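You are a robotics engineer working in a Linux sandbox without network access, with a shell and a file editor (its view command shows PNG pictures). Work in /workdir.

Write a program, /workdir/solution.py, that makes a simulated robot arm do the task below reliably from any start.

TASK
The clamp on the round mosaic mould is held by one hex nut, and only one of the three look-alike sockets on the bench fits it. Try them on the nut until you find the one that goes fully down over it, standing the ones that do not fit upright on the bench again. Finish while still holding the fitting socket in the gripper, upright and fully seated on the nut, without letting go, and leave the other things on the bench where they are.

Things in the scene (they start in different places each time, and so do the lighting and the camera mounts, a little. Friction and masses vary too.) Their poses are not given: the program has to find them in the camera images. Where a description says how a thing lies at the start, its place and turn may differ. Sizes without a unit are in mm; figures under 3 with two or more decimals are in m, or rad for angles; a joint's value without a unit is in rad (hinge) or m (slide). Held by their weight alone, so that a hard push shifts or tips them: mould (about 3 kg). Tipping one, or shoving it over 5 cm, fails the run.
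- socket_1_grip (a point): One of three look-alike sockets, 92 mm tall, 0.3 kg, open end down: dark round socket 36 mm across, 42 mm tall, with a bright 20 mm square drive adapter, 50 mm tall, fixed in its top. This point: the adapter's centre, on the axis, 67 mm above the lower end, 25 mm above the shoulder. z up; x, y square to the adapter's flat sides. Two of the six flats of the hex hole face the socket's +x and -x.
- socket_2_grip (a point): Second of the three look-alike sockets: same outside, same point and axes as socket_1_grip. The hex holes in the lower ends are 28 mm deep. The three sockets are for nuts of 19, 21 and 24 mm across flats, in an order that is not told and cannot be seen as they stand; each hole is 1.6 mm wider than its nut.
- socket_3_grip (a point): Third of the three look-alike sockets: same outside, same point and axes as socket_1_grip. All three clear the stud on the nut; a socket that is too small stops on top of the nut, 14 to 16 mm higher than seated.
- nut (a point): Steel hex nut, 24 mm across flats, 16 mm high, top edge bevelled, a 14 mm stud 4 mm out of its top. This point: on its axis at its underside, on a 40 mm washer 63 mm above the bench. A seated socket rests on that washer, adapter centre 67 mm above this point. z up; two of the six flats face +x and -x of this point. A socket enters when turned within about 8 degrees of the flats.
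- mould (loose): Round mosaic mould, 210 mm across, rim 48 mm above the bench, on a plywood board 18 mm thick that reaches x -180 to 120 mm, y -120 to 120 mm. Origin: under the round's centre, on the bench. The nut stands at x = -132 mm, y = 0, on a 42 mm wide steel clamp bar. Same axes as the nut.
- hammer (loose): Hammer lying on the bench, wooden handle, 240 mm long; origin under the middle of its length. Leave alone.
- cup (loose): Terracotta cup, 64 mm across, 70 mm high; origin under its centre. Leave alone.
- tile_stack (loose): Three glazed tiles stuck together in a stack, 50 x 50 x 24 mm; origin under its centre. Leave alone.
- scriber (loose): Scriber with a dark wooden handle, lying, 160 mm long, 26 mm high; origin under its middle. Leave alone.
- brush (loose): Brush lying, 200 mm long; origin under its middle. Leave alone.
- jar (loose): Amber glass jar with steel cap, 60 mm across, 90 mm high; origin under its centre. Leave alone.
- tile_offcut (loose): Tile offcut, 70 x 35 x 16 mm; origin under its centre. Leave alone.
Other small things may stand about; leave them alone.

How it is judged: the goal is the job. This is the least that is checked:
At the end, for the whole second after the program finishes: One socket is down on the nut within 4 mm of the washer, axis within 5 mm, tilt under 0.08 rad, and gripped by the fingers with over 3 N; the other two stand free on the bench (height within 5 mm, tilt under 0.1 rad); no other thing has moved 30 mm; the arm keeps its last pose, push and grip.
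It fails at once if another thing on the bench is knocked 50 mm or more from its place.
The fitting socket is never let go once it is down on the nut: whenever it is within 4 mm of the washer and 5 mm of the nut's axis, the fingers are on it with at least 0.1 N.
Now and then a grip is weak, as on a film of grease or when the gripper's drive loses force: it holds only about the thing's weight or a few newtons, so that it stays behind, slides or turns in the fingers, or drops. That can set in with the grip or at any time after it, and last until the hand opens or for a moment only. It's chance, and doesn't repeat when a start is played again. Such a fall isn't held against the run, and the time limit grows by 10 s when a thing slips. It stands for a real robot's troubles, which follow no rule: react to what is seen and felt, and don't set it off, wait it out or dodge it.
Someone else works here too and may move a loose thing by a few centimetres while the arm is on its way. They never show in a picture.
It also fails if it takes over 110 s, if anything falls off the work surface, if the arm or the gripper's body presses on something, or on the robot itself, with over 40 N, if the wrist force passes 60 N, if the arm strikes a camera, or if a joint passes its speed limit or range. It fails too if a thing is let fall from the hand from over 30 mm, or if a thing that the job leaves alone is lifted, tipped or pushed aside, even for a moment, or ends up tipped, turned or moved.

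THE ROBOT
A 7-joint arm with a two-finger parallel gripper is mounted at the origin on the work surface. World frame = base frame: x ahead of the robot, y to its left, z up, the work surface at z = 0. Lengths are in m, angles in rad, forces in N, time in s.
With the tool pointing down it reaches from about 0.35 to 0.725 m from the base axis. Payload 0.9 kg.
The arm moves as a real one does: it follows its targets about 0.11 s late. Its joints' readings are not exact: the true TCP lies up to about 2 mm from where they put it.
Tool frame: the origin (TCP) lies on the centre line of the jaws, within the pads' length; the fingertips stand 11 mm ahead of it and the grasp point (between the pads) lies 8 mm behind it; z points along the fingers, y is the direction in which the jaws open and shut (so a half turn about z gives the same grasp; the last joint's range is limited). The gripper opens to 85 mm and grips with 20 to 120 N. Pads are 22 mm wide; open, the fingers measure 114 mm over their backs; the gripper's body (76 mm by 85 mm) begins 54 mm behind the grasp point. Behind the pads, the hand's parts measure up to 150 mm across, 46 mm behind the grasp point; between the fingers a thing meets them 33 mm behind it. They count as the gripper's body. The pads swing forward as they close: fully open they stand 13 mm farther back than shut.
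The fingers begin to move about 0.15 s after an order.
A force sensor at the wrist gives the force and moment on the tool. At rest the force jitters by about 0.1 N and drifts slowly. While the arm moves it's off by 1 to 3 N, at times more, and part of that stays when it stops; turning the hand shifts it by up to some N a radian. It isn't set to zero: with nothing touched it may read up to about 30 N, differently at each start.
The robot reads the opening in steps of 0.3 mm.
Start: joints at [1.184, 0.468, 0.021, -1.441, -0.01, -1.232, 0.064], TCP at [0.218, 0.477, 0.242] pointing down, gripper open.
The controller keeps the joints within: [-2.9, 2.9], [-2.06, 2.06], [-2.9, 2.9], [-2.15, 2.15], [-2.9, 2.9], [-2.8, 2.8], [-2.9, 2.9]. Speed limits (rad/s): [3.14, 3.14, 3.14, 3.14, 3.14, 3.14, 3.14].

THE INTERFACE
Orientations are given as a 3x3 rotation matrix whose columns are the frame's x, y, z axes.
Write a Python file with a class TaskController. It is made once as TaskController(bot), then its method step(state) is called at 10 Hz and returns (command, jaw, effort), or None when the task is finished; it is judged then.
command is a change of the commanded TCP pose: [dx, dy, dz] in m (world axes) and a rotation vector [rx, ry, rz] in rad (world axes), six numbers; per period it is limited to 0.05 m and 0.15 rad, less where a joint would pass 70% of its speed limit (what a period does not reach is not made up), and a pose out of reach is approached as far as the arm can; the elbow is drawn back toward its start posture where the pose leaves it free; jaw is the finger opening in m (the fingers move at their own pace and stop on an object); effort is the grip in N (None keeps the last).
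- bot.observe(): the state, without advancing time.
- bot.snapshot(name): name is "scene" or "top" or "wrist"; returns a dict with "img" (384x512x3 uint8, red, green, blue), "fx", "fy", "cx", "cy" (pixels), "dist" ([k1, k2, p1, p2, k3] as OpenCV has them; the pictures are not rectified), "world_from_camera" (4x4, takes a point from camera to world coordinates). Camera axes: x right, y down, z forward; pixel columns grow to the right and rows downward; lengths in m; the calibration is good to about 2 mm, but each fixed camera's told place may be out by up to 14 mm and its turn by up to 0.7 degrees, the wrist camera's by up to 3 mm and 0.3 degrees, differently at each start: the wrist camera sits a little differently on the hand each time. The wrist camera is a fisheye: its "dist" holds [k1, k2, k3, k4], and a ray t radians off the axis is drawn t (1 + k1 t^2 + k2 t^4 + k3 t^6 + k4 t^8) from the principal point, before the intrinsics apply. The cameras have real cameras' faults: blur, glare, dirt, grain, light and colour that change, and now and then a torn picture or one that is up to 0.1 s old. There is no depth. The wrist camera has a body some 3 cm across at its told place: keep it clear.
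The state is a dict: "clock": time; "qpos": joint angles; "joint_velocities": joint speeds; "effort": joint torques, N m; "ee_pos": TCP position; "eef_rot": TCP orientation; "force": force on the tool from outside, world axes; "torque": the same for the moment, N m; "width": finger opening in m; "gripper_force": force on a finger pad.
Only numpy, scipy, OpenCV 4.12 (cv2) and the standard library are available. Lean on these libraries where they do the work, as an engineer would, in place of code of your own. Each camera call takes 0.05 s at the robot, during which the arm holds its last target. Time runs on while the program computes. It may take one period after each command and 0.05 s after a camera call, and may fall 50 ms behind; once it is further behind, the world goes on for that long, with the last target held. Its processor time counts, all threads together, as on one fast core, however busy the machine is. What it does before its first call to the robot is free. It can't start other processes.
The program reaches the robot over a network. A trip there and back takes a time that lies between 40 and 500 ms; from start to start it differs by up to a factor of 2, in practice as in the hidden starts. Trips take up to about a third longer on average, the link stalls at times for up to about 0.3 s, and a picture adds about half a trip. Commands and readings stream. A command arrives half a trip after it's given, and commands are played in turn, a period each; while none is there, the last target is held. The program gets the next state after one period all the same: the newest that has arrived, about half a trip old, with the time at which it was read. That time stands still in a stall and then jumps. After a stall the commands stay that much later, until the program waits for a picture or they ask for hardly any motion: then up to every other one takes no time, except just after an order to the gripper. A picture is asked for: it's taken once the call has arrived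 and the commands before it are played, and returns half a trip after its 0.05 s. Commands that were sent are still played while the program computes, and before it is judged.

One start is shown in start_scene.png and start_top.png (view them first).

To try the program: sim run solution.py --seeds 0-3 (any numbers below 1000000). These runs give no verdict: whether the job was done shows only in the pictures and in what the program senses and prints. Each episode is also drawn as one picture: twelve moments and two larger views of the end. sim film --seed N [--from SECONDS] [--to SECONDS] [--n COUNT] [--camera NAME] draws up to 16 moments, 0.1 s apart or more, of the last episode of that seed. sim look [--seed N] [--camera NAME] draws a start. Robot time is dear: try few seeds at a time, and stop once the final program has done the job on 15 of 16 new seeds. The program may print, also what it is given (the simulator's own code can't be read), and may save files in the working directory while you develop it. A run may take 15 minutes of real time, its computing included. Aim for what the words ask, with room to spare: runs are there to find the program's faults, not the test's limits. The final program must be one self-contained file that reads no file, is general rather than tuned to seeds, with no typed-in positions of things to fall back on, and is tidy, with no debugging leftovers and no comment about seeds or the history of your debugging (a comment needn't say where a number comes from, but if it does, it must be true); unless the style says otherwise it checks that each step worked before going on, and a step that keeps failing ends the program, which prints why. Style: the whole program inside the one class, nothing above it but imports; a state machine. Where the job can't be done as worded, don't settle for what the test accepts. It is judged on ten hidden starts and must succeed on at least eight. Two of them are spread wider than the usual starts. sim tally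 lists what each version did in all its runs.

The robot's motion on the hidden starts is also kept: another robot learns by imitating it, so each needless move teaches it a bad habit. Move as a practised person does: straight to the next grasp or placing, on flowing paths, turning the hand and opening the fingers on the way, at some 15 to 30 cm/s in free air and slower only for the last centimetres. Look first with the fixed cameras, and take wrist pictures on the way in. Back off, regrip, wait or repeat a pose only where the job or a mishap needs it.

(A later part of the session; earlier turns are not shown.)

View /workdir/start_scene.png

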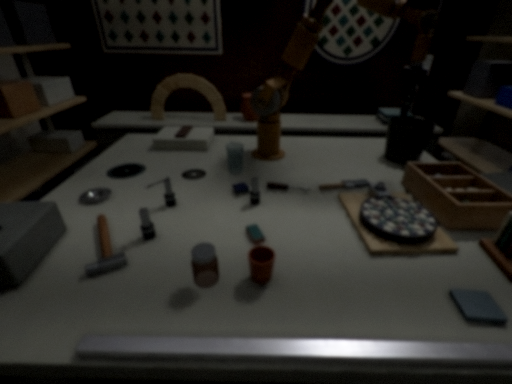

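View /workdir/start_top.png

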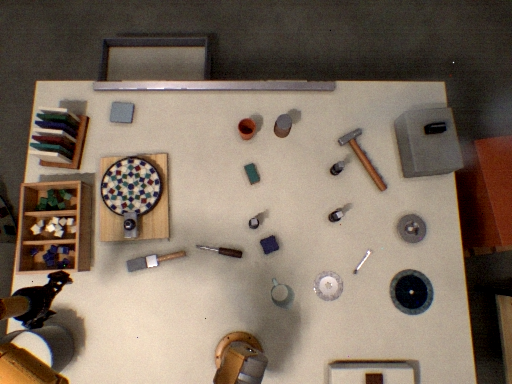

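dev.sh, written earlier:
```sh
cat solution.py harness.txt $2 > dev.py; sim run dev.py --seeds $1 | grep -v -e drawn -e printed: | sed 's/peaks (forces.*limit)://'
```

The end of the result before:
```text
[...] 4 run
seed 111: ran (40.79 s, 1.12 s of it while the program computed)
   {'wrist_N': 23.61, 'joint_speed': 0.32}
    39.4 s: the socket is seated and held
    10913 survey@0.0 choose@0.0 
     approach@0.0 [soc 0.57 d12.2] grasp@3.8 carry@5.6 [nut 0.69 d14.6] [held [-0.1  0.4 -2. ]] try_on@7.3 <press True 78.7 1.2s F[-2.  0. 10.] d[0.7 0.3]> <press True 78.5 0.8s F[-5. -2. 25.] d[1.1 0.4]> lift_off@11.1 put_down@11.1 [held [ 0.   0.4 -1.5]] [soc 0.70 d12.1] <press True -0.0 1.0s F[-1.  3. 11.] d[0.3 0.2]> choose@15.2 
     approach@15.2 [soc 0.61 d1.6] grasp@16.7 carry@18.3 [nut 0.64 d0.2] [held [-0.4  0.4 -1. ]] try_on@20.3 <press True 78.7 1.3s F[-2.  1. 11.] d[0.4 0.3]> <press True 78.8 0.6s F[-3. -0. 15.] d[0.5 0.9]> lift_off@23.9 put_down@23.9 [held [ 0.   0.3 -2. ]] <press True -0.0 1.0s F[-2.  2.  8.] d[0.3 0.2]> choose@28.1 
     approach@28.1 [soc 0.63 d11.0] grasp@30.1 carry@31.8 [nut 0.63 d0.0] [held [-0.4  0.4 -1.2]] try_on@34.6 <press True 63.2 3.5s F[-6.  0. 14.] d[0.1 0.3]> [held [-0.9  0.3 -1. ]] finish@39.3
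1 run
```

```bash
cd /workdir && cat -n solution.py | sed -n 1,480p
```

```bash
cd /workdir && cat -n solution.py | sed -n 481,1000p; cat dev.sh; cat harness.txt; cat v6.py
```

```text
     1	from collections import Counter
     2	from types import SimpleNamespace
     3	
     4	import cv2
     5	import numpy as np
     6	from scipy import ndimage
     7	from scipy.spatial.transform import Rotation
     8	
     9	
    10	class TaskController:
    11	    """Tries the sockets on the nut one by one and ends holding the one that seats.
    12	
    13	    A state machine: each state is a generator that yields one hand pose per period and returns
    14	    the name of the next state (None ends the program). A pose is (x, y, z, yaw, pitch); at zero
    15	    pitch the tool points down, and a positive pitch leans the hand toward its camera side.
    16	
    17	        survey -> choose -> approach -> grasp -> carry -> try_on -> finish
    18	                    ^                                       |
    19	                    +--------------- put_down <- lift_off <-+
    20	
    21	    A socket whose grip fails is put down and gripped anew. One that leaves the fingers goes
    22	    through recover and search, and through turn_fallen and stand_up if it lies on its side.
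    23	    """
    24	
    25	    # Heights above the bench, m.
    26	    BOARD_Z = 0.018
    27	    WASHER_Z = 0.063
    28	    STUD_Z = 0.083
    29	    ON_NUT_Z = 0.078        # lower end of a socket that stands on top of the nut
    30	    ENTERED_Z = 0.072       # a lower end below this has gone over the nut
    31	    GRIP_Z = 0.061          # TCP above the socket's lower end
    32	    LOOK_Z = 0.16
    33	    CARRY_Z = 0.175
    34	
    35	    WORK_AREA = (0.52, 0.0), (0.33, 0.6)    # centre and half sizes of the searched part of the bench, m
    36	
    37	    OPEN = 0.042            # m
    38	    ACROSS_CORNERS = 0.029  # m, the most the adapter can measure between the fingers
    39	    GRIP = 60.0             # N
    40	    PUSH = 8.0              # N
    41	    SPEED = 0.28            # m/s
    42	    ACCEL = 0.8             # m/s^2
    43	    PERIOD = 0.1            # s
    44	    PATH_SCALE = np.array([1, 1, 1, 0.2, 0.35])    # m of path per unit of each pose coordinate
    45	    PICK_LEAN = 0.56        # rad, the hand's pitch when it takes a fallen socket
    46	    STAND_LEAN = 1.06       # rad, the other way, when it stands that socket up
    47	
    48	    def __init__(self, bot):
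    49	        cv2.setNumThreads(1)
    50	        self.bot = bot
    51	        self.machine = self.run()
    52	        self.now = None         # newest robot state
    53	        self.pose = None        # commanded pose
    54	        self.rotation = None    # commanded orientation
    55	        self.jaw = 0.085
    56	        self.mount = None       # wrist camera in the tool frame, as told
    57	        self.nut = None
    58	        self.sockets = []       # stop: height at which it stopped on the nut, None while untried
    59	        self.spares = []        # weaker socket candidates from the top camera
    60	        self.pots = []          # centres of tall round things: cup, jar
    61	        self.socket = None      # the one being worked on
    62	        self.held = None        # its lower end in the tool frame
    63	        self.slipped = False    # it has slid in the present grip
    64	        self.last_held_at = None
    65	        self.fallen = None      # middle and direction of a socket on its side
    66	        self.rest_force = None
    67	        self.second_round = False
    68	        self.faults = Counter()
    69	
    70	    # ------------------------------------------------------------------ state machine
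    71	
    72	    def step(self, state):
    73	        self.now = state
    74	        if self.pose is None:
    75	            self.take_measured_pose()
    76	        if self.jaw == 0 and not self.empty():
    77	            self.last_held_at = state["ee_pos"] * [1, 1, 0]
    78	        pose = next(self.machine, None)
    79	        if pose is None:
    80	            return None
    81	        rotation = self.hand_rotation(pose)
    82	        turn = Rotation.from_matrix(rotation @ self.rotation.T).as_rotvec()
    83	        command = np.r_[pose[:3] - self.pose[:3], turn]
    84	        self.pose, self.rotation = pose, rotation
    85	        return command, self.jaw, self.GRIP
    86	
    87	    def run(self):
    88	        state = "survey"
    89	        while state:
    90	            state = yield from getattr(self, state)()
    91	
    92	    def give_up(self, why):
    93	        print(f"{self.now['clock']:.1f} s: giving up: {why}")
    94	
    95	    def retry(self, why, state, limit=4):
    96	        """Counts a fault and goes on with state, or ends the program if the fault keeps coming."""
    97	        self.faults[why] += 1
    98	        if self.faults[why] > limit:
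    99	            return self.give_up(f"{why}, {self.faults[why]} times")
   100	        print(f"{self.now['clock']:.1f} s: {why}")
   101	        return state
   102	
   103	    def survey(self):
   104	        """Finds the nut, the sockets and their tall neighbours with the top camera.
   105	
   106	        The mould, which the better calibrated wrist camera sees too, gives the top camera's offset.
   107	        """
   108	        wrist, top = self.bot.snapshot("wrist"), self.bot.snapshot("top")
   109	        hand = np.eye(4)
   110	        hand[:3, :3], hand[:3, 3] = self.now["eef_rot"], self.now["ee_pos"]
   111	        self.mount = np.linalg.inv(hand) @ wrist["world_from_camera"]
   112	
   113	        centre, _ = self.find_mould(top, *self.WORK_AREA)
   114	        nut, contrast = self.find_nut(top, centre)
   115	        places, merits = self.find_sockets(top, centre)
   116	        seen = len(places) >= 3 and contrast > 0.02
   117	        if not seen or (not self.faults and (merits[2] < 0.05 or contrast < 0.06)):
   118	            yield self.pose
   119	            return self.retry("the top picture is unclear", "survey", 6)
   120	        true_centre, score = self.find_mould(wrist, centre, (0.033, 0.033))
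   121	        offset = (true_centre - centre) * (score > 0.035)
   122	
   123	        self.nut = SimpleNamespace(pos=nut + offset, yaw=self.bearing(centre - nut), measured=False)
   124	        self.sockets = [SimpleNamespace(pos=p + offset, yaw=None, home=p + offset, home_yaw=None, stop=None, sure=m > 0.06)
   125	                        for p, m in zip(places[:3], merits)]
   126	        self.spares = list(places[3:] + offset)
   127	        self.pots = [p + offset for p in self.find_pots(top, places[:3])]
   128	        return "choose"
   129	
   130	    def choose(self):
   131	        """Takes the untried socket nearest the nut; if none is left, allows one more round."""
   132	        yield from ()
   133	        if self.next_socket():
   134	            self.socket = self.next_socket()
   135	        elif self.second_round:
   136	            return self.give_up("no socket went down over the nut in two rounds")
   137	        else:
   138	            self.second_round = True
   139	            self.socket = min(self.sockets, key=lambda s: (s is self.socket, s.stop))
   140	            for s in self.sockets:
   141	                s.stop = None
   142	        return "approach"
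   143	
   144	    def approach(self):
   145	        """Moves over the socket, opening on the way, and measures it with the wrist camera."""
   146	        s = self.socket
   147	        yaw = self.socket_heading(s.pos) if s.yaw is None else self.grasp_yaw(s)
   148	        self.jaw = self.OPEN
   149	        yield from self.move(self.route(self.behind(s.pos, yaw, 0.01, s.pos[2] + self.LOOK_Z)), blend=0.045)
   150	        for reach in (0.055, 0.09):
   151	            picture, _ = yield from self.look()
   152	            if self.locate_socket(picture, s, reach):
   153	                return "grasp" if s.stop is None or s.pos[2] > 0 else "choose"
   154	        if s.yaw is None and self.spares:
   155	            s.pos, s.sure = self.spares.pop(0), False
   156	            return self.retry("no socket at the place the top camera gave", "choose")
   157	        self.last_held_at = s.pos * [1, 1, 0]
   158	        return self.retry("the socket does not stand where it should", "search")
   159	
   160	    def grasp(self):
   161	        """Comes down around the adapter, turning to its flats, and closes on it."""
   162	        s = self.socket
   163	        yaw = self.grasp_yaw(s)
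   164	        if s.pos[2] == 0:
   165	            s.home, s.home_yaw = s.pos, yaw
   166	        descent = [self.at(s.pos, s.pos[2] + z, yaw) for z in (0.122, self.GRIP_Z)]
   167	        yield from self.move(descent, blend=0.015, slow=(0.025, 0.1))
   168	        if not (yield from self.close(s.pos[2])):
   169	            yield from self.release()
   170	            return self.retry("no firm grip on the adapter", "approach")
   171	        return "carry" if s.stop is None else "put_down"
   172	
   173	    def carry(self):
   174	        """Brings the socket to just short of the nut, where one picture shows them both."""
   175	        nut = self.nut
   176	        yaw = self.nearest(nut.yaw, np.pi / 6, self.bearing(nut.pos) + 0.55)
   177	        view = self.behind(nut.pos, yaw, 0.05 if nut.measured else 0.06, self.CARRY_Z)
   178	        arrived = yield from self.move(self.route(view), abort=self.grip_failing)
   179	        for reach in (0.055, 0.055, 0.1):
   180	            if arrived:
   181	                picture, hand = yield from self.look(settle=1)
   182	            if not arrived or self.grip_failing():
   183	                return self.retry("the grip gave way", "put_down", 6)
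   184	            pos, yaw, score = self.match(picture, self.nut_edges, nut.pos, nut.yaw, reach, turn=0.13)
   185	            if score < 0.3:
   186	                continue
   187	            nut.pos, nut.yaw, nut.measured = pos, yaw, True
   188	            if (pos - hand[:3, 3]) @ hand[:3, 0] < 0.036:
   189	                return self.retry("the socket hides the nut", "carry")
   190	            held = self.locate_held(picture, hand)
   191	            if held is None or score < 0.4:
   192	                continue
   193	            slide = held[2] - self.held[2]
   194	            if abs(held[0]) > 0.005 or slide > 0.022:
   195	                return self.retry("the socket has moved in the fingers", "put_down")
   196	            self.slipped |= abs(slide) > 0.005
   197	            self.held = held if abs(slide) > 0.005 else self.at_known_depth(held)
   198	            self.rest_force = self.now["force"]
   199	            return "try_on"
   200	        return self.retry("socket and nut are not both seen clearly", "put_down", 3)
   201	
   202	    def try_on(self):
   203	        """Presses the socket onto the nut at the two turns, 30 degrees apart, at which it may fit.
   204	
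   205	        The square adapter does not show which pair of its sides the flats of the hole face.
   206	        """
   207	        s, nut = self.socket, self.nut
   208	        yaw = self.nearest(nut.yaw, np.pi / 6, self.pose[3])
   209	        centred = nut.pos - self.hand_rotation(self.at(nut.pos, 0, yaw)) @ self.held
   210	        margin = 0.004 * self.slipped
   211	        descent = [self.at(centred, self.held[2] + self.STUD_Z + dz + margin, yaw) for dz in (0.013, -0.002)]
   212	        yield from self.move(descent, blend=0.02, slow=(0.008, 0.04))
   213	        stops = []
   214	        for twist in (0, np.copysign(np.pi / 6, s.home_yaw - yaw)):
   215	            if twist:
   216	                tcp = self.now["ee_pos"]
   217	                yield from self.move([self.at(tcp, tcp[2] + 0.002, y) for y in (yaw, yaw + twist)], blend=0.003)
   218	            rests = yield from self.press(self.WASHER_Z)
   219	            if self.empty():
   220	                return "recover"
   221	            if self.lower_end() < self.ENTERED_Z + 0.001:
   222	                yield from self.measure_slide()
   223	                if rests and self.lower_end() < self.WASHER_Z + 0.0045:
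   224	                    return "finish"
   225	            stops.append(self.lower_end())
   226	        only_one_left = all(o.stop is not None for o in self.sockets if o is not s)
   227	        doubt = "the socket may be off centre"
   228	        if (only_one_left or min(stops) > self.STUD_Z - 0.001) and self.faults[doubt] < 2:
   229	            return self.retry(doubt, "lift_off")
   230	        s.stop = min(stops)
   231	        return "lift_off"
   232	
   233	    def finish(self):
   234	        """Ends with the socket held down on the washer under a light push."""
   235	        excess = self.now["force"][2] - self.rest_force[2] - self.PUSH
   236	        yield self.pose + [0, 0, np.clip(0.0001 * excess, 0, 0.001), 0, 0]
   237	        for _ in range(20):
   238	            if self.now["gripper_force"] > 3 and not self.empty():
   239	                print(f"{self.now['clock']:.1f} s: the socket is seated and held")
   240	                return None
   241	            yield self.pose
   242	        return self.give_up("the socket is seated but the fingers do not hold it")
   243	
   244	    def lift_off(self):
   245	        """Before leaving the nut, renews a failing grip on a misfit while the nut still bears it."""
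   246	        if self.socket.stop is None:
   247	            return "carry"
   248	        if self.slipped or self.grip_failing():
   249	            z, tcp = self.lower_end(), self.now["ee_pos"]
   250	            yield from self.release()
   251	            yield from self.move([self.at(tcp, z + self.GRIP_Z, self.pose[3])])
   252	            yield from self.close(z)
   253	            return self.retry("the grip gave way on the nut", "lift_off")
   254	        return "put_down"
   255	
   256	    def put_down(self):
   257	        """Stands the socket where it came from, checking on the way in how it hangs."""
   258	        s = self.socket
   259	        if np.linalg.norm(self.pose[:2] - s.home[:2]) > 0.003:
   260	            yield from self.move(self.route(self.at(s.home, self.CARRY_Z, s.home_yaw)), blend=0.03, abort=self.empty)
   261	        held = None
   262	        for settle in (0, 2):
   263	            if held is None and not self.empty():
   264	                picture, hand = yield from self.look(settle)
   265	                held = self.locate_held(picture, hand)
   266	        if self.empty():
   267	            return "recover"
   268	        self.rest_force = self.now["force"]
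   269	        following = self.next_socket()
   270	        if s.stop is not None and following and np.linalg.norm(following.pos - s.home) < 0.2:
   271	            self.locate_socket(picture, following, 0.035)
   272	
   273	        as_gripped = (s.stop is not None and not self.slipped and held is not None
   274	                      and np.abs(held - self.held).max() < 0.004)
   275	        if held is None:
   276	            shortest, longest = self.held[2], self.GRIP_Z + 0.035
   277	        else:
   278	            shortest, longest = sorted((held[2], self.held[2]))
   279	        self.held = np.array([0, 0, longest])
   280	        gap = 0.002 if as_gripped else 0.006
   281	        yield from self.move([self.at(s.home, longest + gap, s.home_yaw)], slow=(0.008, 0.05))
   282	        down = yield from self.press(shortest - longest, touch=True)
   283	        if self.empty():
   284	            return "recover"
   285	        if not down:
   286	            return self.retry("the socket does not reach the bench", "put_down", 1)
   287	        if not (yield from self.release()):
   288	            return self.give_up("the fingers do not open")
   289	        s.pos, s.yaw = s.home, s.home_yaw
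   290	        return "choose" if as_gripped else "approach"
   291	
   292	    def recover(self):
   293	        """A socket lost while it stood on the bench or the nut is sought there first."""
   294	        yield from ()
   295	        self.jaw = self.OPEN
   296	        state = "search"
   297	        for place in (self.socket.home, self.nut.pos + [0, 0, self.ON_NUT_Z]):
   298	            if np.linalg.norm((place - self.last_held_at)[:2]) < 0.015:
   299	                self.socket.pos, state = place, "approach"
   300	        return self.retry("the socket has left the fingers", state)
   301	
   302	    def search(self):
   303	        """Looks straight down around where the socket was lost, for one standing or on its side."""
   304	        s = self.socket
   305	        others = [o.pos for o in self.sockets if o is not s]
   306	        onward = self.nut.pos - s.home
   307	        onward *= 0.14 / np.linalg.norm(onward)
   308	        for place in self.last_held_at + np.outer([0, 1, -1], onward):
   309	            picture = yield from self.look_down_at(place, 0.22)
   310	            pos, yaw, standing = self.match(picture, self.socket_edges, place, 0, 0.15, np.pi / 4, others)
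   311	            if standing < 0.52 and self.locate_fallen(picture, place, (0.1, 0.24, 0.24), others):
   312	                picture = yield from self.look_down_at(self.fallen[0], 0.14)
   313	                if not self.locate_fallen(picture, self.grounded(self.fallen[0]), (0.05,), others):
   314	                    continue
   315	                if self.hand_room(s, self.fallen_adapter(), self.fallen[1], (0.03, 0.06)) < 0:
   316	                    return self.give_up("the dropped socket lies too close to a tall thing")
   317	                return "stand_up" if self.lean_room(*self.fallen, self.PICK_LEAN) > 0.05 else "turn_fallen"
   318	            if standing > 0.45:
   319	                s.pos, s.yaw = self.grounded(pos), yaw
   320	                return "approach"
   321	        return self.give_up("the dropped socket cannot be found on the bench")
   322	
   323	    def turn_fallen(self):
   324	        """Turns a fallen socket on the spot until the hand can lean in over its adapter."""
   325	        middle, direction = self.fallen
   326	        if not 0.385 < np.linalg.norm(middle) < 0.73:
   327	            return self.give_up("the dropped socket has rolled out of reach")
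   328	        wanted = self.best_lean(middle, direction, self.PICK_LEAN)
   329	        turn = self.nearest(wanted - direction, 2 * np.pi, 0)
   330	        yaw = self.nearest(direction, np.pi, self.bearing(middle) - turn / 2)
   331	
   332	        def over_adapter(turned, z):
   333	            return self.at(middle + 0.018 * self.yaw_matrix(direction + turned)[:, 0], middle[2] + z, yaw + turned)
   334	
   335	        yield from self.move([over_adapter(0, 0.12), over_adapter(0, 0.04)], blend=0.02)
   336	        if not (yield from self.feel_down(middle[2] + 0.02)):
   337	            return self.give_up("something lies in the fingers' way beside the dropped socket")
   338	        if (yield from self.close(middle[2], self.ACROSS_CORNERS)):
   339	            path = [over_adapter(0, 0.05), over_adapter(turn, 0.05), over_adapter(turn, self.held[2] + 0.002)]
   340	            yield from self.move(path, blend=0.015, slow=(0.015, 0.04))
   341	        yield from self.release()
   342	        self.last_held_at = middle * [1, 1, 0]
   343	        return self.retry("the fallen socket had to be turned", "search", 3)
   344	
   345	    def stand_up(self):
   346	        """Takes a fallen socket with the hand leaning one way and stands it up leaning the other."""
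   347	        s = self.socket
   348	        middle, direction = self.fallen
   349	        yaw = self.nearest(direction, 2 * np.pi, self.bearing(middle))
   350	        pick = self.at(self.fallen_adapter(), middle[2] + 0.042, yaw, self.PICK_LEAN)
   351	        path = [self.at(pick, 0.14, yaw), self.withdrawn(pick, 0.06), pick]
   352	        yield from self.move(path, blend=0.03)
   353	        if not (yield from self.feel_down(middle[2] + 0.021)):
   354	            return self.give_up("something lies in the fingers' way beside the dropped socket")
   355	        if not (yield from self.close(middle[2], self.ACROSS_CORNERS)):
   356	            yield from self.release()
   357	            yield from self.move(path[1::-1], blend=0.03)
   358	            self.last_held_at = middle * [1, 1, 0]
   359	            return self.retry("no firm grip on the fallen socket", "search", 2)
   360	
   361	        lower_end = middle - 0.046 * self.yaw_matrix(yaw)[:, 0] + [0, 0, 0.018]
   362	        in_hand = (lower_end - self.now["ee_pos"]) @ self.hand_rotation(pick)
   363	        lean = self.best_lean(s.home, yaw + np.pi, self.STAND_LEAN)
   364	        stand = self.at(s.home, 0, self.nearest(lean + np.pi, 2 * np.pi, self.bearing(s.home)), -self.STAND_LEAN)
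   365	        stand[:3] -= self.hand_rotation(stand) @ in_hand
   366	        self.held = np.array([0, 0, stand[2]])
   367	        path = [pick + [0, 0, 0.07, 0, 0], self.at(pick, 0.19, yaw), self.at(stand, 0.19, stand[3]),
   368	                stand + [0, 0, 0.11, 0, 0], stand + [0, 0, 0.009, 0, 0]]
   369	        if (yield from self.move(path, blend=0.04, slow=(0.02, 0.05), abort=self.empty)):
   370	            yield from self.wait(6)
   371	            self.rest_force = self.now["force"]
   372	            yield from self.press(0)
   373	        dropped = self.empty()
   374	        yield from self.release()
   375	        clear = self.withdrawn(self.pose, 0.05)
   376	        upright = self.at(clear, max(0.19, clear[2]), clear[3])
   377	        yield from self.move([clear, self.at(upright, upright[2], *clear[3:]), upright], blend=0.03)
   378	        s.pos = s.home
   379	        return "recover" if dropped else "approach"
   380	
   381	    # ------------------------------------------------------------------ planning
   382	
   383	    def next_socket(self):
   384	        untried = [s for s in self.sockets if s.stop is None]
   385	        return min(untried, key=lambda s: (not s.sure, np.linalg.norm(s.pos - self.nut.pos)), default=None)
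   386	
   387	    def fallen_adapter(self):
   388	        middle, direction = self.fallen
   389	        return middle + 0.018 * self.yaw_matrix(direction)[:, 0]
   390	
   391	    def socket_heading(self, pos):
   392	        """A hand yaw over the bench that has the camera leading the way to the nut."""
   393	        return self.bearing(pos) + 0.9
   394	
   395	    def tall_things(self, socket):
   396	        """Places and radii of what stands as high as the fingers do when they hold the socket."""
   397	        others = [(o.pos, 0.014) for o in self.sockets if o is not socket]
   398	        return others + [(p, 0.032) for p in self.pots] + [(self.nut.pos, 0.035)]
   399	
   400	    def grounded(self, pos):
   401	        """pos at the height of what lies under it: the bench, or the mould's board."""
   402	        x, y, _ = (pos - self.nut.pos) @ self.yaw_matrix(self.nut.yaw)
   403	        return np.array([pos[0], pos[1], self.BOARD_Z if -0.048 < x < 0.252 and abs(y) < 0.12 else 0])
   404	
   405	    def grasp_yaw(self, s):
   406	        """The nearer of the adapter's two grasps, unless a tall neighbour is in the fingers' way."""
   407	        heading = self.socket_heading(s.pos)
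   408	        first = self.nearest(s.yaw, np.pi / 2, heading)
   409	        second = first + np.copysign(np.pi / 2, heading - 0.5 - first)
   410	        room = [self.hand_room(s, s.pos, yaw, (0.014, 0.043)) for yaw in (first, second)]
   411	        return second if room[0] < min(0.012, room[1] - 0.003) else first
   412	
   413	    def hand_room(self, socket, pos, yaw, half_size):
   414	        """The gap between the nearest tall thing and a part of the hand, a rectangle about pos."""
   415	        local = [(np.abs((p - pos) @ self.yaw_matrix(yaw))[:2], r) for p, r in self.tall_things(socket)]
   416	        return min(np.linalg.norm(np.maximum(p - half_size, 0)) - r for p, r in local)
   417	
   418	    def lean_room(self, pos, direction, lean):
   419	        """Free width beside a hand that leans from pos toward direction; negative if out of reach."""
   420	        way = self.yaw_matrix(direction)[:, 0]
   421	        wrist = np.linalg.norm(pos + 0.31 * np.sin(lean) * way)
   422	        if not 0.41 < wrist < 0.74 or np.cos(direction - self.bearing(pos)) < -0.4:
   423	            return -1.0
   424	        things = [((p - pos) * [1, 1, 0], r) for p, r in self.tall_things(self.socket)]
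   425	        return min(np.linalg.norm(p - way * np.clip(p @ way, 0.05, 0.18)) - r for p, r in things)
   426	
   427	    def best_lean(self, pos, direction, lean):
   428	        """The direction to lean toward that has room and is closest to the given one."""
   429	        turns = np.linspace(-np.pi, np.pi, 37)
   430	        worth = [min(self.lean_room(pos, direction + t + d, lean) for d in (-0.1, 0.1)) for t in turns]
   431	        return direction + turns[np.argmax(np.minimum(worth, 0.075) - 0.003 * np.abs(turns))]
   432	
   433	    def route(self, goal):
   434	        """Waypoints to goal: up to its height first, and not too close to the robot's base."""
   435	        points = [goal]
   436	        distance = np.linalg.norm(goal[:2] - self.pose[:2])
   437	        middle = (self.pose + goal) / 2
   438	        middle[2] = max(middle[2], goal[2])
   439	        if distance > 0.2 and np.hypot(*middle[:2]) < 0.42:
   440	            middle[:2] *= 0.42 / np.hypot(*middle[:2])
   441	            points.insert(0, middle)
   442	        if distance > 0.002 and self.pose[2] < min(goal[2] - 0.005, 0.155):
   443	            points.insert(0, self.at(self.pose, goal[2], self.pose[3]))
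   444	        return points
   445	
   446	    @staticmethod
   447	    def at(place, z, yaw, pitch=0.0):
   448	        return np.array([place[0], place[1], z, yaw, pitch])
   449	
   450	    def behind(self, place, yaw, distance, z):
   451	        return self.at(place - distance * self.yaw_matrix(yaw)[:, 0], z, yaw)
   452	
   453	    def withdrawn(self, pose, distance):
   454	        return pose - np.r_[distance * self.hand_rotation(pose)[:, 2], 0, 0]
   455	
   456	    @staticmethod
   457	    def bearing(v):
   458	        return np.arctan2(v[1], v[0])
   459	
   460	    @staticmethod
   461	    def nearest(angle, period, wanted):
   462	        return angle + period * np.round((wanted - angle) / period)
   463	
   464	    @staticmethod
   465	    def yaw_matrix(yaw):
   466	        return Rotation.from_euler("z", yaw).as_matrix()
   467	
   468	    @staticmethod
   469	    def hand_rotation(pose):
   470	        return Rotation.from_euler("ZY", pose[3:]).as_matrix() * [1, -1, -1]
   471	
   472	    # ------------------------------------------------------------------ motion and touch
   473	
   474	    def take_measured_pose(self):
   475	        self.rotation, tcp = self.now["eef_rot"], self.now["ee_pos"]
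   476	        self.pose = self.at(tcp, tcp[2], self.nearest(self.bearing(self.rotation[:, 0]), 2 * np.pi, self.bearing(tcp)))
   477	
   478	    def wait(self, periods):
   479	        for _ in range(periods):
   480	            yield self.pose
```

```text
   481	
   482	    def until(self, done, periods):
   483	        for _ in range(periods):
   484	            if done():
   485	                break
   486	            yield self.pose
   487	        return done()
   488	
   489	    def move(self, waypoints, blend=0.055, slow=(0, 0), abort=None):
   490	        """Flows through the waypoints; slow is (distance before the end, speed from there on).
   491	
   492	        Returns False after braking early because abort() came true.
   493	        """
   494	        corners = np.array([self.pose, *waypoints]) * self.PATH_SCALE
   495	        path, u = [corners[:1]], np.linspace(0, 1, 25)[:, None]
   496	        for a, b, c in zip(corners, corners[1:], corners[2:]):
   497	            enter, leave = (b + d * min(0.5, blend / (np.linalg.norm(d) + 1e-9)) for d in (a - b, c - b))
   498	            path.append((1 - u) ** 2 * enter + 2 * u * (1 - u) * b + u ** 2 * leave)
   499	        path = np.vstack(path + [corners[-1:]])
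   500	        along = np.r_[0, np.cumsum(np.linalg.norm(np.diff(path, axis=0), axis=1))]
   501	        if along[-1] < 1e-4:
   502	            return True
   503	
   504	        def point(distance):
   505	            return np.stack([np.interp(distance, along, column) for column in path.T], -1)
   506	
   507	        s, ds = np.linspace(0, along[-1], int(along[-1] / 0.002) + 5, retstep=True)
   508	        bend = np.linalg.norm(np.gradient(np.gradient(point(s), ds, axis=0), ds, axis=0), axis=1)
   509	        limit = np.minimum(self.SPEED ** 2, 1.2 * self.ACCEL / (bend + 1e-9))
   510	        limit[s > s[-1] - slow[0]] = slow[1] ** 2
   511	        limit[[0, -1]] = 0
   512	        speed = np.sqrt((limit + 2 * self.ACCEL * np.abs(s[:, None] - s)).min(axis=1))
   513	        time = np.r_[0, np.cumsum(2 * ds / (speed[1:] + speed[:-1]))]
   514	        marks = np.interp(np.linspace(0, time[-1], int(time[-1] / self.PERIOD) + 2), time, s)
   515	        for done, mark in zip(marks, marks[1:]):
   516	            if abort and abort():
   517	                for share in (0.6, 0.85):
   518	                    yield point(done + share * (mark - done)) / self.PATH_SCALE
   519	                return False
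   520	            yield point(mark) / self.PATH_SCALE
   521	        return True
   522	
   523	    def look(self, settle=0):
   524	        """Takes a wrist picture; returns it with the hand's pose at that moment.
   525	
   526	        If the hand is far from its target, some commands were cut short: start from where it is.
   527	        """
   528	        yield from self.wait(settle)
   529	        picture = self.bot.snapshot("wrist")
   530	        if np.linalg.norm(self.hand_in(picture)[:3, 3] - self.pose[:3]) > 0.015:
   531	            yield from self.wait(8)
   532	            self.take_measured_pose()
   533	            picture = self.bot.snapshot("wrist")
   534	        self.now = self.bot.observe()
   535	        return picture, self.hand_in(picture)
   536	
   537	    def hand_in(self, picture):
   538	        return picture["world_from_camera"] @ np.linalg.inv(self.mount)
   539	
   540	    def look_down_at(self, place, z):
   541	        view = self.behind(place, self.bearing(place) + np.pi / 2, self.mount[0, 3], z)
   542	        view[:2] *= np.clip(np.hypot(*view[:2]), 0.37, 0.71) / np.hypot(*view[:2])
   543	        yield from self.move(self.route(view), blend=0.03)
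   544	        picture, _ = yield from self.look(settle=1)
   545	        return picture
   546	
   547	    def close(self, stands_at, widest=0.0215):
   548	        """Grips the adapter of a socket whose lower end is at stands_at; True if the grip is firm."""
   549	        self.jaw, self.slipped = 0.0, False
   550	        firm = set()
   551	        for _ in range(18):
   552	            yield self.pose
   553	            if self.grip_failing() or self.now["width"] > widest:
   554	                firm.clear()
   555	                continue
   556	            firm.add(self.now["clock"])
   557	            if len(firm) == 2:
   558	                break
   559	        self.held = np.array([0, 0, self.now["ee_pos"][2] - stands_at])
   560	        return len(firm) == 2
   561	
   562	    def release(self):
   563	        self.jaw = self.OPEN
   564	        loose = min(self.now["width"] + 0.004, self.ACROSS_CORNERS)
   565	        return (yield from self.until(lambda: self.now["width"] > loose and self.now["gripper_force"] < 3, 20))
   566	
   567	    def empty(self):
   568	        return self.now["width"] < 0.016
   569	
   570	    def grip_failing(self):
   571	        return self.empty() or self.now["gripper_force"] < self.GRIP / 2
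   572	
   573	    def lower_end(self):
   574	        return self.now["ee_pos"][2] - self.held[2]
   575	
   576	    def press(self, floor, touch=False):
   577	        """Lowers the socket, yielding sideways, until it rests under a light push; True if it does.
   578	
   579	        The target leads the measured height by a few millimetres only, which bounds the force
   580	        whatever the delay. floor is the height of the lowest surface the socket can meet; if the
   581	        hand goes on well past that, the socket rests there and slides in the fingers.
   582	        With touch, the first clear contact is enough.
   583	        """
   584	        lead, origin, heights = 0.0027, self.pose, {}
   585	        for _ in range(150):
   586	            force, z = self.now["force"] - self.rest_force, self.now["ee_pos"][2]
   587	            heights[self.now["clock"]] = z
   588	            recent = list(heights.values())[-4:]
   589	            still = len(recent) == 4 and np.ptp(recent) < 0.0003
   590	            if self.empty():
   591	                return False
   592	            if ((still or touch) and force[2] > 0.75 * self.PUSH) or self.lower_end() < floor - 0.005:
   593	                return True
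   594	
   595	            pose = self.pose.copy()
   596	            if force[2] < 3:
   597	                lead = min(lead + 0.0002, 0.005) if still else max(lead - 0.0003, 0.0027)
   598	                sliding_in = self.WASHER_Z + 0.002 < self.lower_end() < self.ENTERED_Z
   599	                pose[2] = np.clip(z - lead - 0.0008 * sliding_in, pose[2] - 0.0015, pose[2])
   600	            else:
   601	                pose[2] -= np.clip(0.00005 * (self.PUSH + 2 - force[2]), -0.0005, 0.0005)
   602	            sideways = np.linalg.norm(force[:2])
   603	            if sideways > 1.5:
   604	                pose[:2] += 0.00005 * min(sideways - 1, 8) * force[:2] / sideways
   605	                pose[:2] = np.clip(pose[:2], origin[:2] - 0.004, origin[:2] + 0.004)
   606	            yield pose
   607	        return False
   608	
   609	    def feel_down(self, z):
   610	        """Lowers the open fingers gently to about z; False, and back up, if they are stopped well short."""
   611	        yield from self.wait(5)
   612	        self.rest_force, self.held = self.now["force"], np.array([0, 0, z + 0.008])
   613	        yield from self.press(0)
   614	        if self.lower_end() < 0:
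   615	            return True
   616	        yield from self.move([self.withdrawn(self.pose, 0.06)])
   617	        return False
   618	
   619	    # ------------------------------------------------------------------ wrist camera
   620	
   621	    def locate_socket(self, picture, s, reach):
   622	        """Updates the place and turn of the upright socket s; False if it is not seen."""
   623	        others = [o for o in self.sockets if o is not s]
   624	        known = [o.pos for o in others if o.yaw is not None]
   625	        pos, yaw, score = self.match(picture, self.socket_edges, s.pos, 0, reach, turn=np.pi / 4, avoid=known)
   626	        if score < 0.41:
   627	            return False
   628	        for o in others:
   629	            if o.yaw is None and np.linalg.norm(o.pos - pos) < min(0.03, np.linalg.norm(s.pos - pos)):
   630	                o.pos = s.pos
   631	        s.pos, s.yaw, s.sure = pos, yaw, True
   632	        return True
   633	
   634	    def locate_fallen(self, picture, place, reaches, avoid):
   635	        """Finds a socket on its side. Its bright band tells it from a tool's dark handle."""
   636	        for reach in reaches:
   637	            pos, yaw, score = self.match(picture, self.fallen_edges, place, 0, reach, np.pi, avoid)
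   638	            edges = self.edge_map(picture, pos + [0, 0, 0.03], 0.06, 0.0005, 0.0007)
   639	            band = self.placed(self.fallen_band, edges.eye, pos, yaw)
   640	            if score > 0.38 and self.edge_score(edges, band, self.lattice((0.002, 0.002, 0), 0.001)).max() > 0.3:
   641	                self.fallen = pos, yaw
   642	                return True
   643	            if score > 0.38:
   644	                avoid = avoid + [pos]
   645	        return False
   646	
   647	    def locate_held(self, picture, hand, height_only=False):
   648	        """The lower end of the socket in the fingers, in the tool frame, or None if it is not seen."""
   649	        rotation, tcp = hand[:3, :3], hand[:3, 3]
   650	        edges = self.edge_map(picture, tcp - [0, 0, 0.02], 0.07, 0.0005, 0.0007)
   651	        if height_only:
   652	            model, held, span = self.height_marks, self.held, np.array([0, 0, 0.014])
   653	        else:
   654	            model, held, span = self.held_edges, np.array([0, 0, self.GRIP_Z + 0.012]), np.array([0.009, 0.004, 0.025])
   655	        for half, step in ((span, 0.001), (np.minimum(span, 0.0012), 0.0003)):
   656	            shifts = self.lattice(half, step)
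   657	            table = self.placed(model, edges.eye, tcp + rotation @ held, self.bearing(rotation[:, 0]))
   658	            scores = self.edge_score(edges, table, shifts @ rotation.T)
   659	            unlikely = np.abs(held[2] + shifts[:, 2] - self.held[2]) > 0.004
   660	            held = held + shifts[np.argmax(scores - 0.1 * unlikely * (step == 0.001))]
   661	        return held if scores.max() > (0.3 if height_only else 0.38) else None
   662	
   663	    def at_known_depth(self, held):
   664	        """Slides a sighting of the held socket along its ray to the depth known from the grasp."""
   665	        ray = held - self.mount[:3, 3]
   666	        return held + ray / ray[2] * (self.held[2] - held[2])
   667	
   668	    def measure_slide(self):
   669	        """Corrects the socket's place in the hand if the push has shoved it up between the fingers."""
   670	        for _ in range(2):
   671	            picture, hand = yield from self.look()
   672	            held = self.locate_held(picture, hand, height_only=True)
   673	            if held is not None:
   674	                if abs(held[2] - self.held[2]) > 0.003:
   675	                    self.held, self.slipped = held, True
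   676	                return
   677	
   678	    def match(self, picture, model, pos, yaw, reach, turn, avoid=()):
   679	        """Slides and turns an edge model over the bench to its best fit: position, yaw, score."""
   680	        eye = picture["world_from_camera"][:3, 3]
   681	        coarse = max(0.002, reach / 55)
   682	        levels = ((reach, coarse, turn, 0.13), (1.4 * coarse, 0.0007, 0.1, 0.04), (0.0008, 0.0002, 0.03, 0.01))
   683	        for level, (half, step, half_turn, turn_step) in enumerate(levels):
   684	            shifts = self.lattice((half, half, 0), step)
   685	            if level == 0:
   686	                edges = self.edge_map(picture, pos + [0, 0, 0.07], reach + 0.07, coarse / 2, 0.65 * coarse)
   687	                shifts = shifts[np.linalg.norm(shifts, axis=1) <= reach]
   688	                for other in avoid:
   689	                    shifts = shifts[np.linalg.norm((pos + shifts - other)[:, :2], axis=1) > 0.03]
   690	                if not len(shifts):
   691	                    return pos, yaw, 0.0
   692	            elif level == 1:
   693	                edges = self.edge_map(picture, pos + [0, 0, 0.07], 0.06, 0.0004, 0.0006)
   694	            yaws = yaw + self.lattice((half_turn,), turn_step)[:, 0]
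   695	            models = [self.placed(model, eye, pos, y)[::1 if level else 2] for y in yaws]
   696	            scores = np.array([self.edge_score(edges, m, shifts) for m in models])
   697	            i, j = np.unravel_index(scores.argmax(), scores.shape)
   698	            pos, yaw = pos + shifts[j], yaws[i]
   699	        return pos, yaw, scores.max()
   700	
   701	    # ------------------------------------------------------------------ top camera
   702	
   703	    def bench_view(self, picture, around, half, step, z):
   704	        """Log brightness on a level grid at height z, with the grid's points."""
   705	        x, y = np.meshgrid(*(np.arange(c - h, c + h, step) for c, h in zip(around, half)), indexing="ij")
   706	        points = np.stack([x, y, np.full_like(x, z)], -1)
   707	        return self.log_grey(picture, points), points
   708	
   709	    def log_grey(self, picture, points):
   710	        return np.log(self.sample(picture["img"], self.project(picture, points)).mean(-1, dtype=np.float32) + 12)
   711	
   712	    def log_colour(self, picture, points):
   713	        return np.log(self.sample(picture["img"], self.project(picture, points)).astype(np.float32) + 12)
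   714	
   715	    def find_mould(self, picture, around, half):
   716	        """The centre of the dark rim around the busy mosaic, within half of around, and its score."""
   717	        step = 0.003
   718	        view, points = self.bench_view(picture, around, np.add(half, 0.13), step, 0.048)
   719	        radius = np.hypot(*np.mgrid[-42:43, -42:43]) * step
   720	
   721	        def band(image, inner, outer):
   722	            kernel = ((radius >= inner) & (radius < outer)).astype(np.float32)
   723	            return cv2.filter2D(image, -1, kernel / kernel.sum())
   724	
   725	        busy = np.abs(view - cv2.GaussianBlur(view, (0, 0), 3))
   726	        busy /= cv2.GaussianBlur(busy, (0, 0), 8) + 0.03
   727	        mosaic = np.minimum(band(busy, 0, 0.05), band(busy, 0.05, 0.095)) - band(busy, 0.115, 0.125)
   728	        rim = (band(view, 0.109, 0.117) + band(view, 0.087, 0.095)) / 2 - band(view, 0.099, 0.105)
   729	        score = np.maximum(rim, 0) * np.maximum(mosaic, 0) * (np.abs(points[..., :2] - around[:2]) < half).all(-1)
   730	        return points.reshape(-1, 3)[score.argmax()] * [1, 1, 0], score.max()
   731	
   732	    def find_nut(self, picture, centre):
   733	        """The dark washer 132 mm from the mould's centre: its place on the bench, and its contrast."""
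   734	        places = centre + np.vstack([self.ring(r, 0, 360) for r in np.arange(0.124, 0.141, 0.002)])
   735	        washer, stud, outside = (self.log_grey(picture, places[:, None] + self.ring(*ring))
   736	                                 for ring in ((0.016, 0.064, 16), (0.003, 0.083, 4), (0.025, 0.062, 16)))
   737	        contrast = (stud.mean(1) + outside.mean(1)) / 2 - washer.mean(1) - washer.std(1)
< truncated lines 258-302 >
...2 * cos, 0.042 * sin + 0.018 * cos) + 0.012
   783	        v = low + v * (high - low)
   784	        pixel = self.project(picture, middle)
   785	        du, dv = ((self.project(picture, middle + 0.01 * e) - pixel) / 0.01 for e in (across, np.cross(ray, across)))
   786	        patch = self.sample(picture["img"].astype(np.float32).mean(2),
   787	                            pixel[:, None] + u[..., None] * du[:, None] + (v - 0.04 * sin)[..., None] * dv[:, None])
   788	        blur = 1.6 / np.linalg.norm(du, axis=1, keepdims=True)
   789	
   790	        def cylinder(radius, bottom, top):
   791	            off_axis = np.hypot(u, (v - np.clip(v, bottom * sin, top * sin)) / cos)
   792	            return np.clip(0.5 + (radius - off_axis) / blur, 0, 1)
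   793	
   794	        adapter = cylinder(0.0113, 0.042, 0.092)
   795	        parts = np.stack([cylinder(0.018, 0, 0.042) * (1 - adapter), adapter, cylinder(0.0113, 0.092, 0.092)], 1)
   796	        parts -= parts.mean(2, keepdims=True)
   797	        level = patch.mean(1)
   798	        patch -= level[:, None]
   799	        overlap = parts @ patch[..., None]
   800	        shade = np.linalg.solve(parts @ parts.transpose(0, 2, 1) + 0.3 * np.eye(3), overlap)[..., 0]
   801	        explained = (shade * overlap[..., 0]).sum(1) / ((patch ** 2).sum(1) + u.size * (0.03 * level) ** 2 + 1)
   802	        body, top = shade[:, 0], shade[:, 1] + shade[:, 2]
   803	        return (explained * np.clip(-body / (0.2 * level + 1), 0, 1)
   804	                * np.clip(1 + (top - body) / (np.abs(body) + 1e-6), 0.5, 1.3) / 1.3)
   805	
   806	    def find_pots(self, picture, places):
   807	        """Centres of the cup and the jar (a round top on a reddish wall) where they are near a socket."""
   808	        pots = []
   809	        shifts = self.lattice((0.12, 0.12, 0), 0.003)
   810	        shifts = shifts[np.abs(np.linalg.norm(shifts, axis=1) - 0.085) < 0.035]
   811	        for place in places:
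   812	            edges = self.edge_map(picture, place + [0, 0, 0.08], 0.16, 0.002, 0.002)
   813	            toward = self.bearing(edges.eye - place)
   814	            wall = self.arc(0.027, 0.04, toward - 1.2, toward + 1.2, 7, 0)[:, :3]
   815	            red = self.log_colour(picture, place + shifts[:, None] + wall) @ [1, -1, 0]
   816	            red = np.median(red, axis=1) - np.median(red)
   817	            rims = (self.arc(r, z, 0, 2 * np.pi, 32, 0) + np.r_[place, 0, 0, 0, 0] for r, z in ((0.032, 0.07), (0.03, 0.09)))
   818	            scores = np.max([self.edge_score(edges, rim, shifts) for rim in rims], axis=0) * (red > 0.1)
   819	            for _ in range(2):
   820	                if scores.max() > 0.4:
   821	                    pots.append(place + shifts[scores.argmax()])
   822	                    scores[np.linalg.norm(shifts - shifts[scores.argmax()], axis=1) < 0.05] = 0
   823	        return pots
   824	
   825	    # ------------------------------------------------------------------ edge models
   826	    # A model is a table of points with a tangent and a polarity: +1 if dark lies to the left of
   827	    # the tangent as seen from above, -1 if to the right, 0 if it may be either. eye is the
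   828	    # camera's position in the thing's own frame.
   829	
   830	    def socket_edges(self, eye):
   831	        toward, distance = self.bearing(eye), np.hypot(*eye[:2])
   832	        parts = [self.polygon(4, 0.0194, 0.092, 7, 0)]
   833	        shoulder = self.arc(0.018, 0.0405, 0, 2 * np.pi, 32, 1)
   834	        rays = eye - shoulder[:, :3]
   835	        hidden = np.zeros(len(shoulder), bool)
   836	        for z in (0.055, 0.067, 0.08, 0.092):
   837	            hidden |= np.abs(shoulder[:, :2] + rays[:, :2] * (z - 0.0405) / rays[:, 2:]).max(1) < 0.011
   838	        if distance > 0.04:
   839	            hidden |= shoulder[:, :2] @ eye[:2] / distance > 0.006
   840	            parts += [self.arc(0.017, 0, toward - 1.2, toward + 1.2, 8, 1), self.body_sides(eye, 3), self.band(eye, 4)]
   841	            parts += [self.line((x, y, 0.046), (x, y, 0.09), 5, 0) for x in (-0.01, 0.01) for y in (-0.01, 0.01)
   842	                      if (eye[0] * np.sign(x) > 0.01) != (eye[1] * np.sign(y) > 0.01)]
   843	        return np.vstack(parts + [shoulder[~hidden]])
   844	
   845	    def held_edges(self, eye):
   846	        toward = self.bearing(eye)
   847	        parts = [self.arc(0.017, 0, toward - 1.25, toward + 1.25, 20, 1), self.body_sides(eye, 8)]
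   848	        parts += [self.line((0.01, y, 0.052), (0.01, y, 0.09), 4, 0) for y in (-0.01, 0.01)]
   849	        return np.vstack(parts + [self.height_marks(eye)])
   850	
   851	    def height_marks(self, eye):
   852	        """The edges of a held socket that still show when it stands on the dark washer."""
   853	        top = [self.line((x, -0.007, 0.092), (x, 0.007, 0.092), 8, 0) for x in (-0.0095, 0.0095)]
   854	        return np.vstack(top + [self.band(eye, 8)])
   855	
   856	    def band(self, eye, count):
   857	        toward = self.bearing(eye)
   858	        return np.vstack([self.arc(0.018, z, toward - 1, toward + 1, count, polarity)
   859	                          for z, polarity in ((0.0363, 1), (0.0285, -1))])
   860	
   861	    def body_sides(self, eye, count):
   862	        sides = []
   863	        for side in (1, -1):
   864	            angle = self.bearing(eye) + side * np.arccos(0.018 / np.hypot(*eye[:2]))
   865	            x, y = 0.0177 * np.cos(angle), 0.0177 * np.sin(angle)
   866	            sides.append(self.line((x, y, 0.003), (x, y, 0.038), count, side))
   867	        return np.vstack(sides)
   868	
   869	    def fallen_edges(self, eye):
   870	        """A socket on its side: origin under its middle, x toward the adapter."""
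   871	        parts = [self.fallen_band(eye), self.girdle(eye, -0.046, 0.017, 6, -1), self.girdle(eye, 0.046, 0.008, 6, 0)]
   872	        for side in (1, -1):
   873	            angle = np.arctan2(eye[1], eye[2] - 0.018) + side * np.pi / 2
   874	            for start, end, radius, polarity in ((-0.044, -0.007, 0.018, -side), (0.002, 0.044, 0.0125, 0)):
   875	                y, z = radius * np.sin(angle), 0.018 + radius * np.cos(angle)
   876	                parts.append(self.line((start, y, z), (end, y, z), 10, polarity))
   877	        return np.vstack(parts)
   878	
   879	    def fallen_band(self, eye):
   880	        return np.vstack([self.girdle(eye, -0.0175, 0.018, 10, 1), self.girdle(eye, -0.0097, 0.018, 10, -1)])
   881	
   882	    @staticmethod
   883	    def girdle(eye, x, radius, count, polarity):
   884	        """The visible part of a circle around a fallen socket's axis."""
   885	        a, one = np.arctan2(eye[1], eye[2] - 0.018) + np.linspace(-0.9, 0.9, count), np.ones(count)
   886	        return np.c_[x * one, radius * np.sin(a), 0.018 + radius * np.cos(a), 0 * one, np.cos(a), -np.sin(a), polarity * one]
   887	
   888	    def nut_edges(self, eye):
   889	        left = self.bearing(eye) + np.pi / 2
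   890	        parts = [self.polygon(6, 0.024, 0.077, 3, -1)]
   891	        for radius, top, foot, count in ((0.02, self.WASHER_Z, 0.06, 18), (0.007, self.STUD_Z, 0.079, 8)):
   892	            parts.append(self.arc(radius, top, left, left + np.pi, count, 1))
   893	            parts.append(self.arc(radius, foot, left - np.pi, left, count, 1))
   894	        parts += [self.line((a, y, 0.06), (b, y, 0.06), 4, 0)
   895	                  for y in (-0.021, 0.021) for a, b in ((0.015, 0.04), (-0.015, -0.035))]
   896	        return np.vstack(parts)
   897	
   898	    @staticmethod
   899	    def arc(radius, z, start, end, count, polarity):
   900	        a, one = start + (np.arange(count) + 0.5) / count * (end - start), np.ones(count)
   901	        return np.c_[radius * np.cos(a), radius * np.sin(a), z * one, -np.sin(a), np.cos(a), 0 * one, polarity * one]
   902	
   903	    @staticmethod
   904	    def line(start, end, count, polarity):
   905	        start, span = np.array(start), np.subtract(end, start)
   906	        points = start + (np.arange(count)[:, None] + 0.5) / count * span
   907	        return np.c_[points, np.tile(np.r_[span / np.linalg.norm(span), polarity], (count, 1))]
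   908	
   909	    def polygon(self, sides, width, z, count, polarity):
   910	        corners = self.ring(width / 2 / np.cos(np.pi / sides), z, sides)
   911	        return np.vstack([self.line(corners[i - 1], corners[i], count, polarity) for i in range(sides)])
   912	
   913	    def ring(self, radius, z, count):
   914	        return self.arc(radius, z, 0, 2 * np.pi, count, 0)[:, :3]
   915	
   916	    def placed(self, model, eye, pos, yaw):
   917	        turn = self.yaw_matrix(yaw)
   918	        table = model((eye - pos) @ turn)
   919	        return np.c_[table[:, :3] @ turn.T + pos, table[:, 3:6] @ turn.T, table[:, 6]]
   920	
   921	    # ------------------------------------------------------------------ image tools
   922	
   923	    def edge_map(self, picture, centre, half, step, blur):
   924	        """Contrast-normalised gradients of the picture, redrawn on the level plane through centre."""
   925	        count = int(np.ceil(half / step / 4))
   926	        axis = np.arange(-count, count + 1) * 4 * step
   927	        x, y = np.meshgrid(centre[0] + axis, centre[1] + axis)
   928	        pixels = self.project(picture, np.stack([x, y, np.full_like(x, centre[2])], -1)).astype(np.float32)
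   929	        pixels = cv2.warpAffine(pixels, np.float32([[4, 0, 0], [0, 4, 0]]), (8 * count + 1,) * 2)
   930	        if "grey" not in picture:
   931	            picture["grey"] = np.sqrt(picture["img"].astype(np.float32).mean(2) + 4)
   932	        plane = cv2.remap(picture["grey"], pixels, None, cv2.INTER_CUBIC, borderMode=cv2.BORDER_REPLICATE)
   933	        gradient = np.dstack([cv2.Sobel(cv2.GaussianBlur(plane, (0, 0), blur / step), -1, *d) for d in ((1, 0), (0, 1))])
   934	        size = np.hypot(gradient[..., 0], gradient[..., 1])
   935	        gradient /= (size + np.percentile(size[::3, ::3], 80) + 1e-6)[..., None]
   936	        return SimpleNamespace(gradient=gradient, corner=centre[:2] + axis[0], z=centre[2], step=step,
   937	                               eye=picture["world_from_camera"][:3, 3])
   938	
   939	    def edge_score(self, edges, model, shifts):
   940	        """For each shift of the placed model, how well the gradients stand square to its edges."""
   941	        eye = edges.eye
   942	
   943	        def on_plane(p):
   944	            xy = eye[:2] + (p[..., :2] - eye[:2]) * ((eye[2] - edges.z) / (eye[2] - p[..., 2:]))
   945	            return (xy - edges.corner) / edges.step
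   946	
   947	        points, polarity = model[:, :3], model[:, 6]
   948	        tangent = on_plane(points + 1e-4 * model[:, 3:6]) - on_plane(points)
   949	        tx, ty = (tangent / (np.linalg.norm(tangent, axis=1, keepdims=True) + 1e-9)).T
   950	        g = self.sample(edges.gradient, on_plane(points + shifts[:, None]))
   951	        across, along = g[..., 0] * ty - g[..., 1] * tx, g[..., 0] * tx + g[..., 1] * ty
   952	        return (np.where(polarity == 0, np.abs(across), across * polarity) - 0.5 * np.abs(along)).mean(1)
   953	
   954	    @staticmethod
   955	    def lattice(halves, step):
   956	        axes = [np.arange(-round(h / step), round(h / step) + 1) * step for h in halves]
   957	        return np.stack(np.meshgrid(*axes), -1).reshape(-1, len(axes))
   958	
   959	    @staticmethod
   960	    def sample(image, pixels):
   961	        return cv2.remap(image, pixels.astype(np.float32), None, cv2.INTER_LINEAR, borderMode=cv2.BORDER_REPLICATE)
   962	
   963	    @staticmethod
   964	    def project(picture, points):
   965	        pose = picture["world_from_camera"]
   966	        local = ((points - pose[:3, 3]) @ pose[:3, :3]).reshape(-1, 1, 3)
   967	        intrinsics = np.array([[picture["fx"], 0, picture["cx"]], [0, picture["fy"], picture["cy"]], [0, 0, 1]])
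   968	        dist, zero = np.array(picture["dist"], float), np.zeros(3)
   969	        model = cv2.fisheye if len(dist) == 4 else cv2
   970	        return model.projectPoints(local, zero, zero, intrinsics, dist)[0].reshape(points.shape[:-1] + (2,))
cat solution.py harness.txt $2 > dev.py; sim run dev.py --seeds $1 | grep -v -e drawn -e printed: | sed 's/peaks (forces.*limit)://'

import pickle as _pk
_Base=TaskController
class _Bot:
    def __init__(s,b,o): s.b=b; s.o=o
    def observe(s): return s.b.observe()
    def snapshot(s,n):
        p=s.b.snapshot(n); s.o.pics.append(dict(p,name=n,tag=s.o.cur,t=s.b.observe()['clock'],pose=s.o.pose.copy())); return p
class TaskController(_Base):
    def __init__(s,bot):
        s.log=[]; s.pics=[]; s.cur=''; s.id=None; s.ev=[]; s.mem={}
        super().__init__(_Bot(bot,s))
        for n in 'survey choose approach grasp carry try_on finish lift_off put_down recover stand_up search turn_fallen'.split():
            if hasattr(s,n): setattr(s,n,s.wrap(n,getattr(s,n)))
    def wrap(s,n,f):
        def g():
            s.cur=n; s.t0=len(s.log); s.ev.append('%s@%.1f'%(n,s.now['clock']))
            return (yield from f())
        return g
    def match(s,p,m,pos,*a,**k):
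        r=super().match(p,m,pos,*a,**k); s.ev.append('[%s %.2f d%.1f]'%(m.__name__[:3],r[2],1e3*np.linalg.norm(r[0]-pos))); return r
    def locate_held(s,*a,**k):
        r=super().locate_held(*a,**k); s.ev.append('[held %s]'%(None if r is None else np.round((r-[0,0,s.held[2]])*1e3,1))); return r
    def press(s,f,**k):
        p=s.pose.copy(); t=s.now['clock']; r=yield from super().press(f,**k); s.ev.append('<press %s %.1f %.1fs F%s d%s>'%(r,s.lower_end()*1e3,s.now['clock']-t,np.round(s.now['force']-s.rest_force),np.round((s.now['ee_pos']-p[:3])[:2]*1e3,1))); return r
    def inject(s,r): return r
    def step(s,st):
        if s.id is None: s.id='%05d'%int(abs(st['force'][0])*1e3)
        try: r=super().step(st)
        except Exception:
            import traceback; traceback.print_exc(file=__import__('sys').stdout); r=None
        if r is not None: r=s.inject(r)
        s.log.append(dict(st,p=s.pose[:3].copy(),pose=s.pose.copy(),cur=s.cur,jaw=s.jaw))
        if r is None or st['clock']>108:
            print(s.id,' '.join(s.ev).replace('approach@','\n approach@')); _pk.dump(dict(log=s.log,pics=s.pics),open('/workdir/d/r_%s.pkl'%s.id,'wb')); return None
        return r
from ed import *
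import sys
np.set_printoptions(precision=2,suppress=True,linewidth=170)
D=pickle.load(open(sys.argv[1],'rb')); a,b=map(float,sys.argv[2:4]); k=int(sys.argv[4]); L=[l for l in D['log'] if a<l['clock']<b]; l0=L[0]
for l in L[::k]:
    R=l0['eef_rot']; print('%.1f'%l['clock'],'cmd',(l['p']-l0['p'])@R*1e3*[1,1,0]+[0,0,l['p'][2]*1e3],'ee',(l['ee_pos']-l0['p'])@R*1e3*[1,1,0]+[0,0,l['ee_pos'][2]*1e3],'yaw %.1f'%np.degrees(np.arctan2(l['eef_rot'][1,0],l['eef_rot'][0,0])),'F',(l['force']-l0['force'])@R,'M',(l['torque']-l0['torque'])@R,'%.1f %.1f'%(l['gripper_force'],l['width']*1e3))
```

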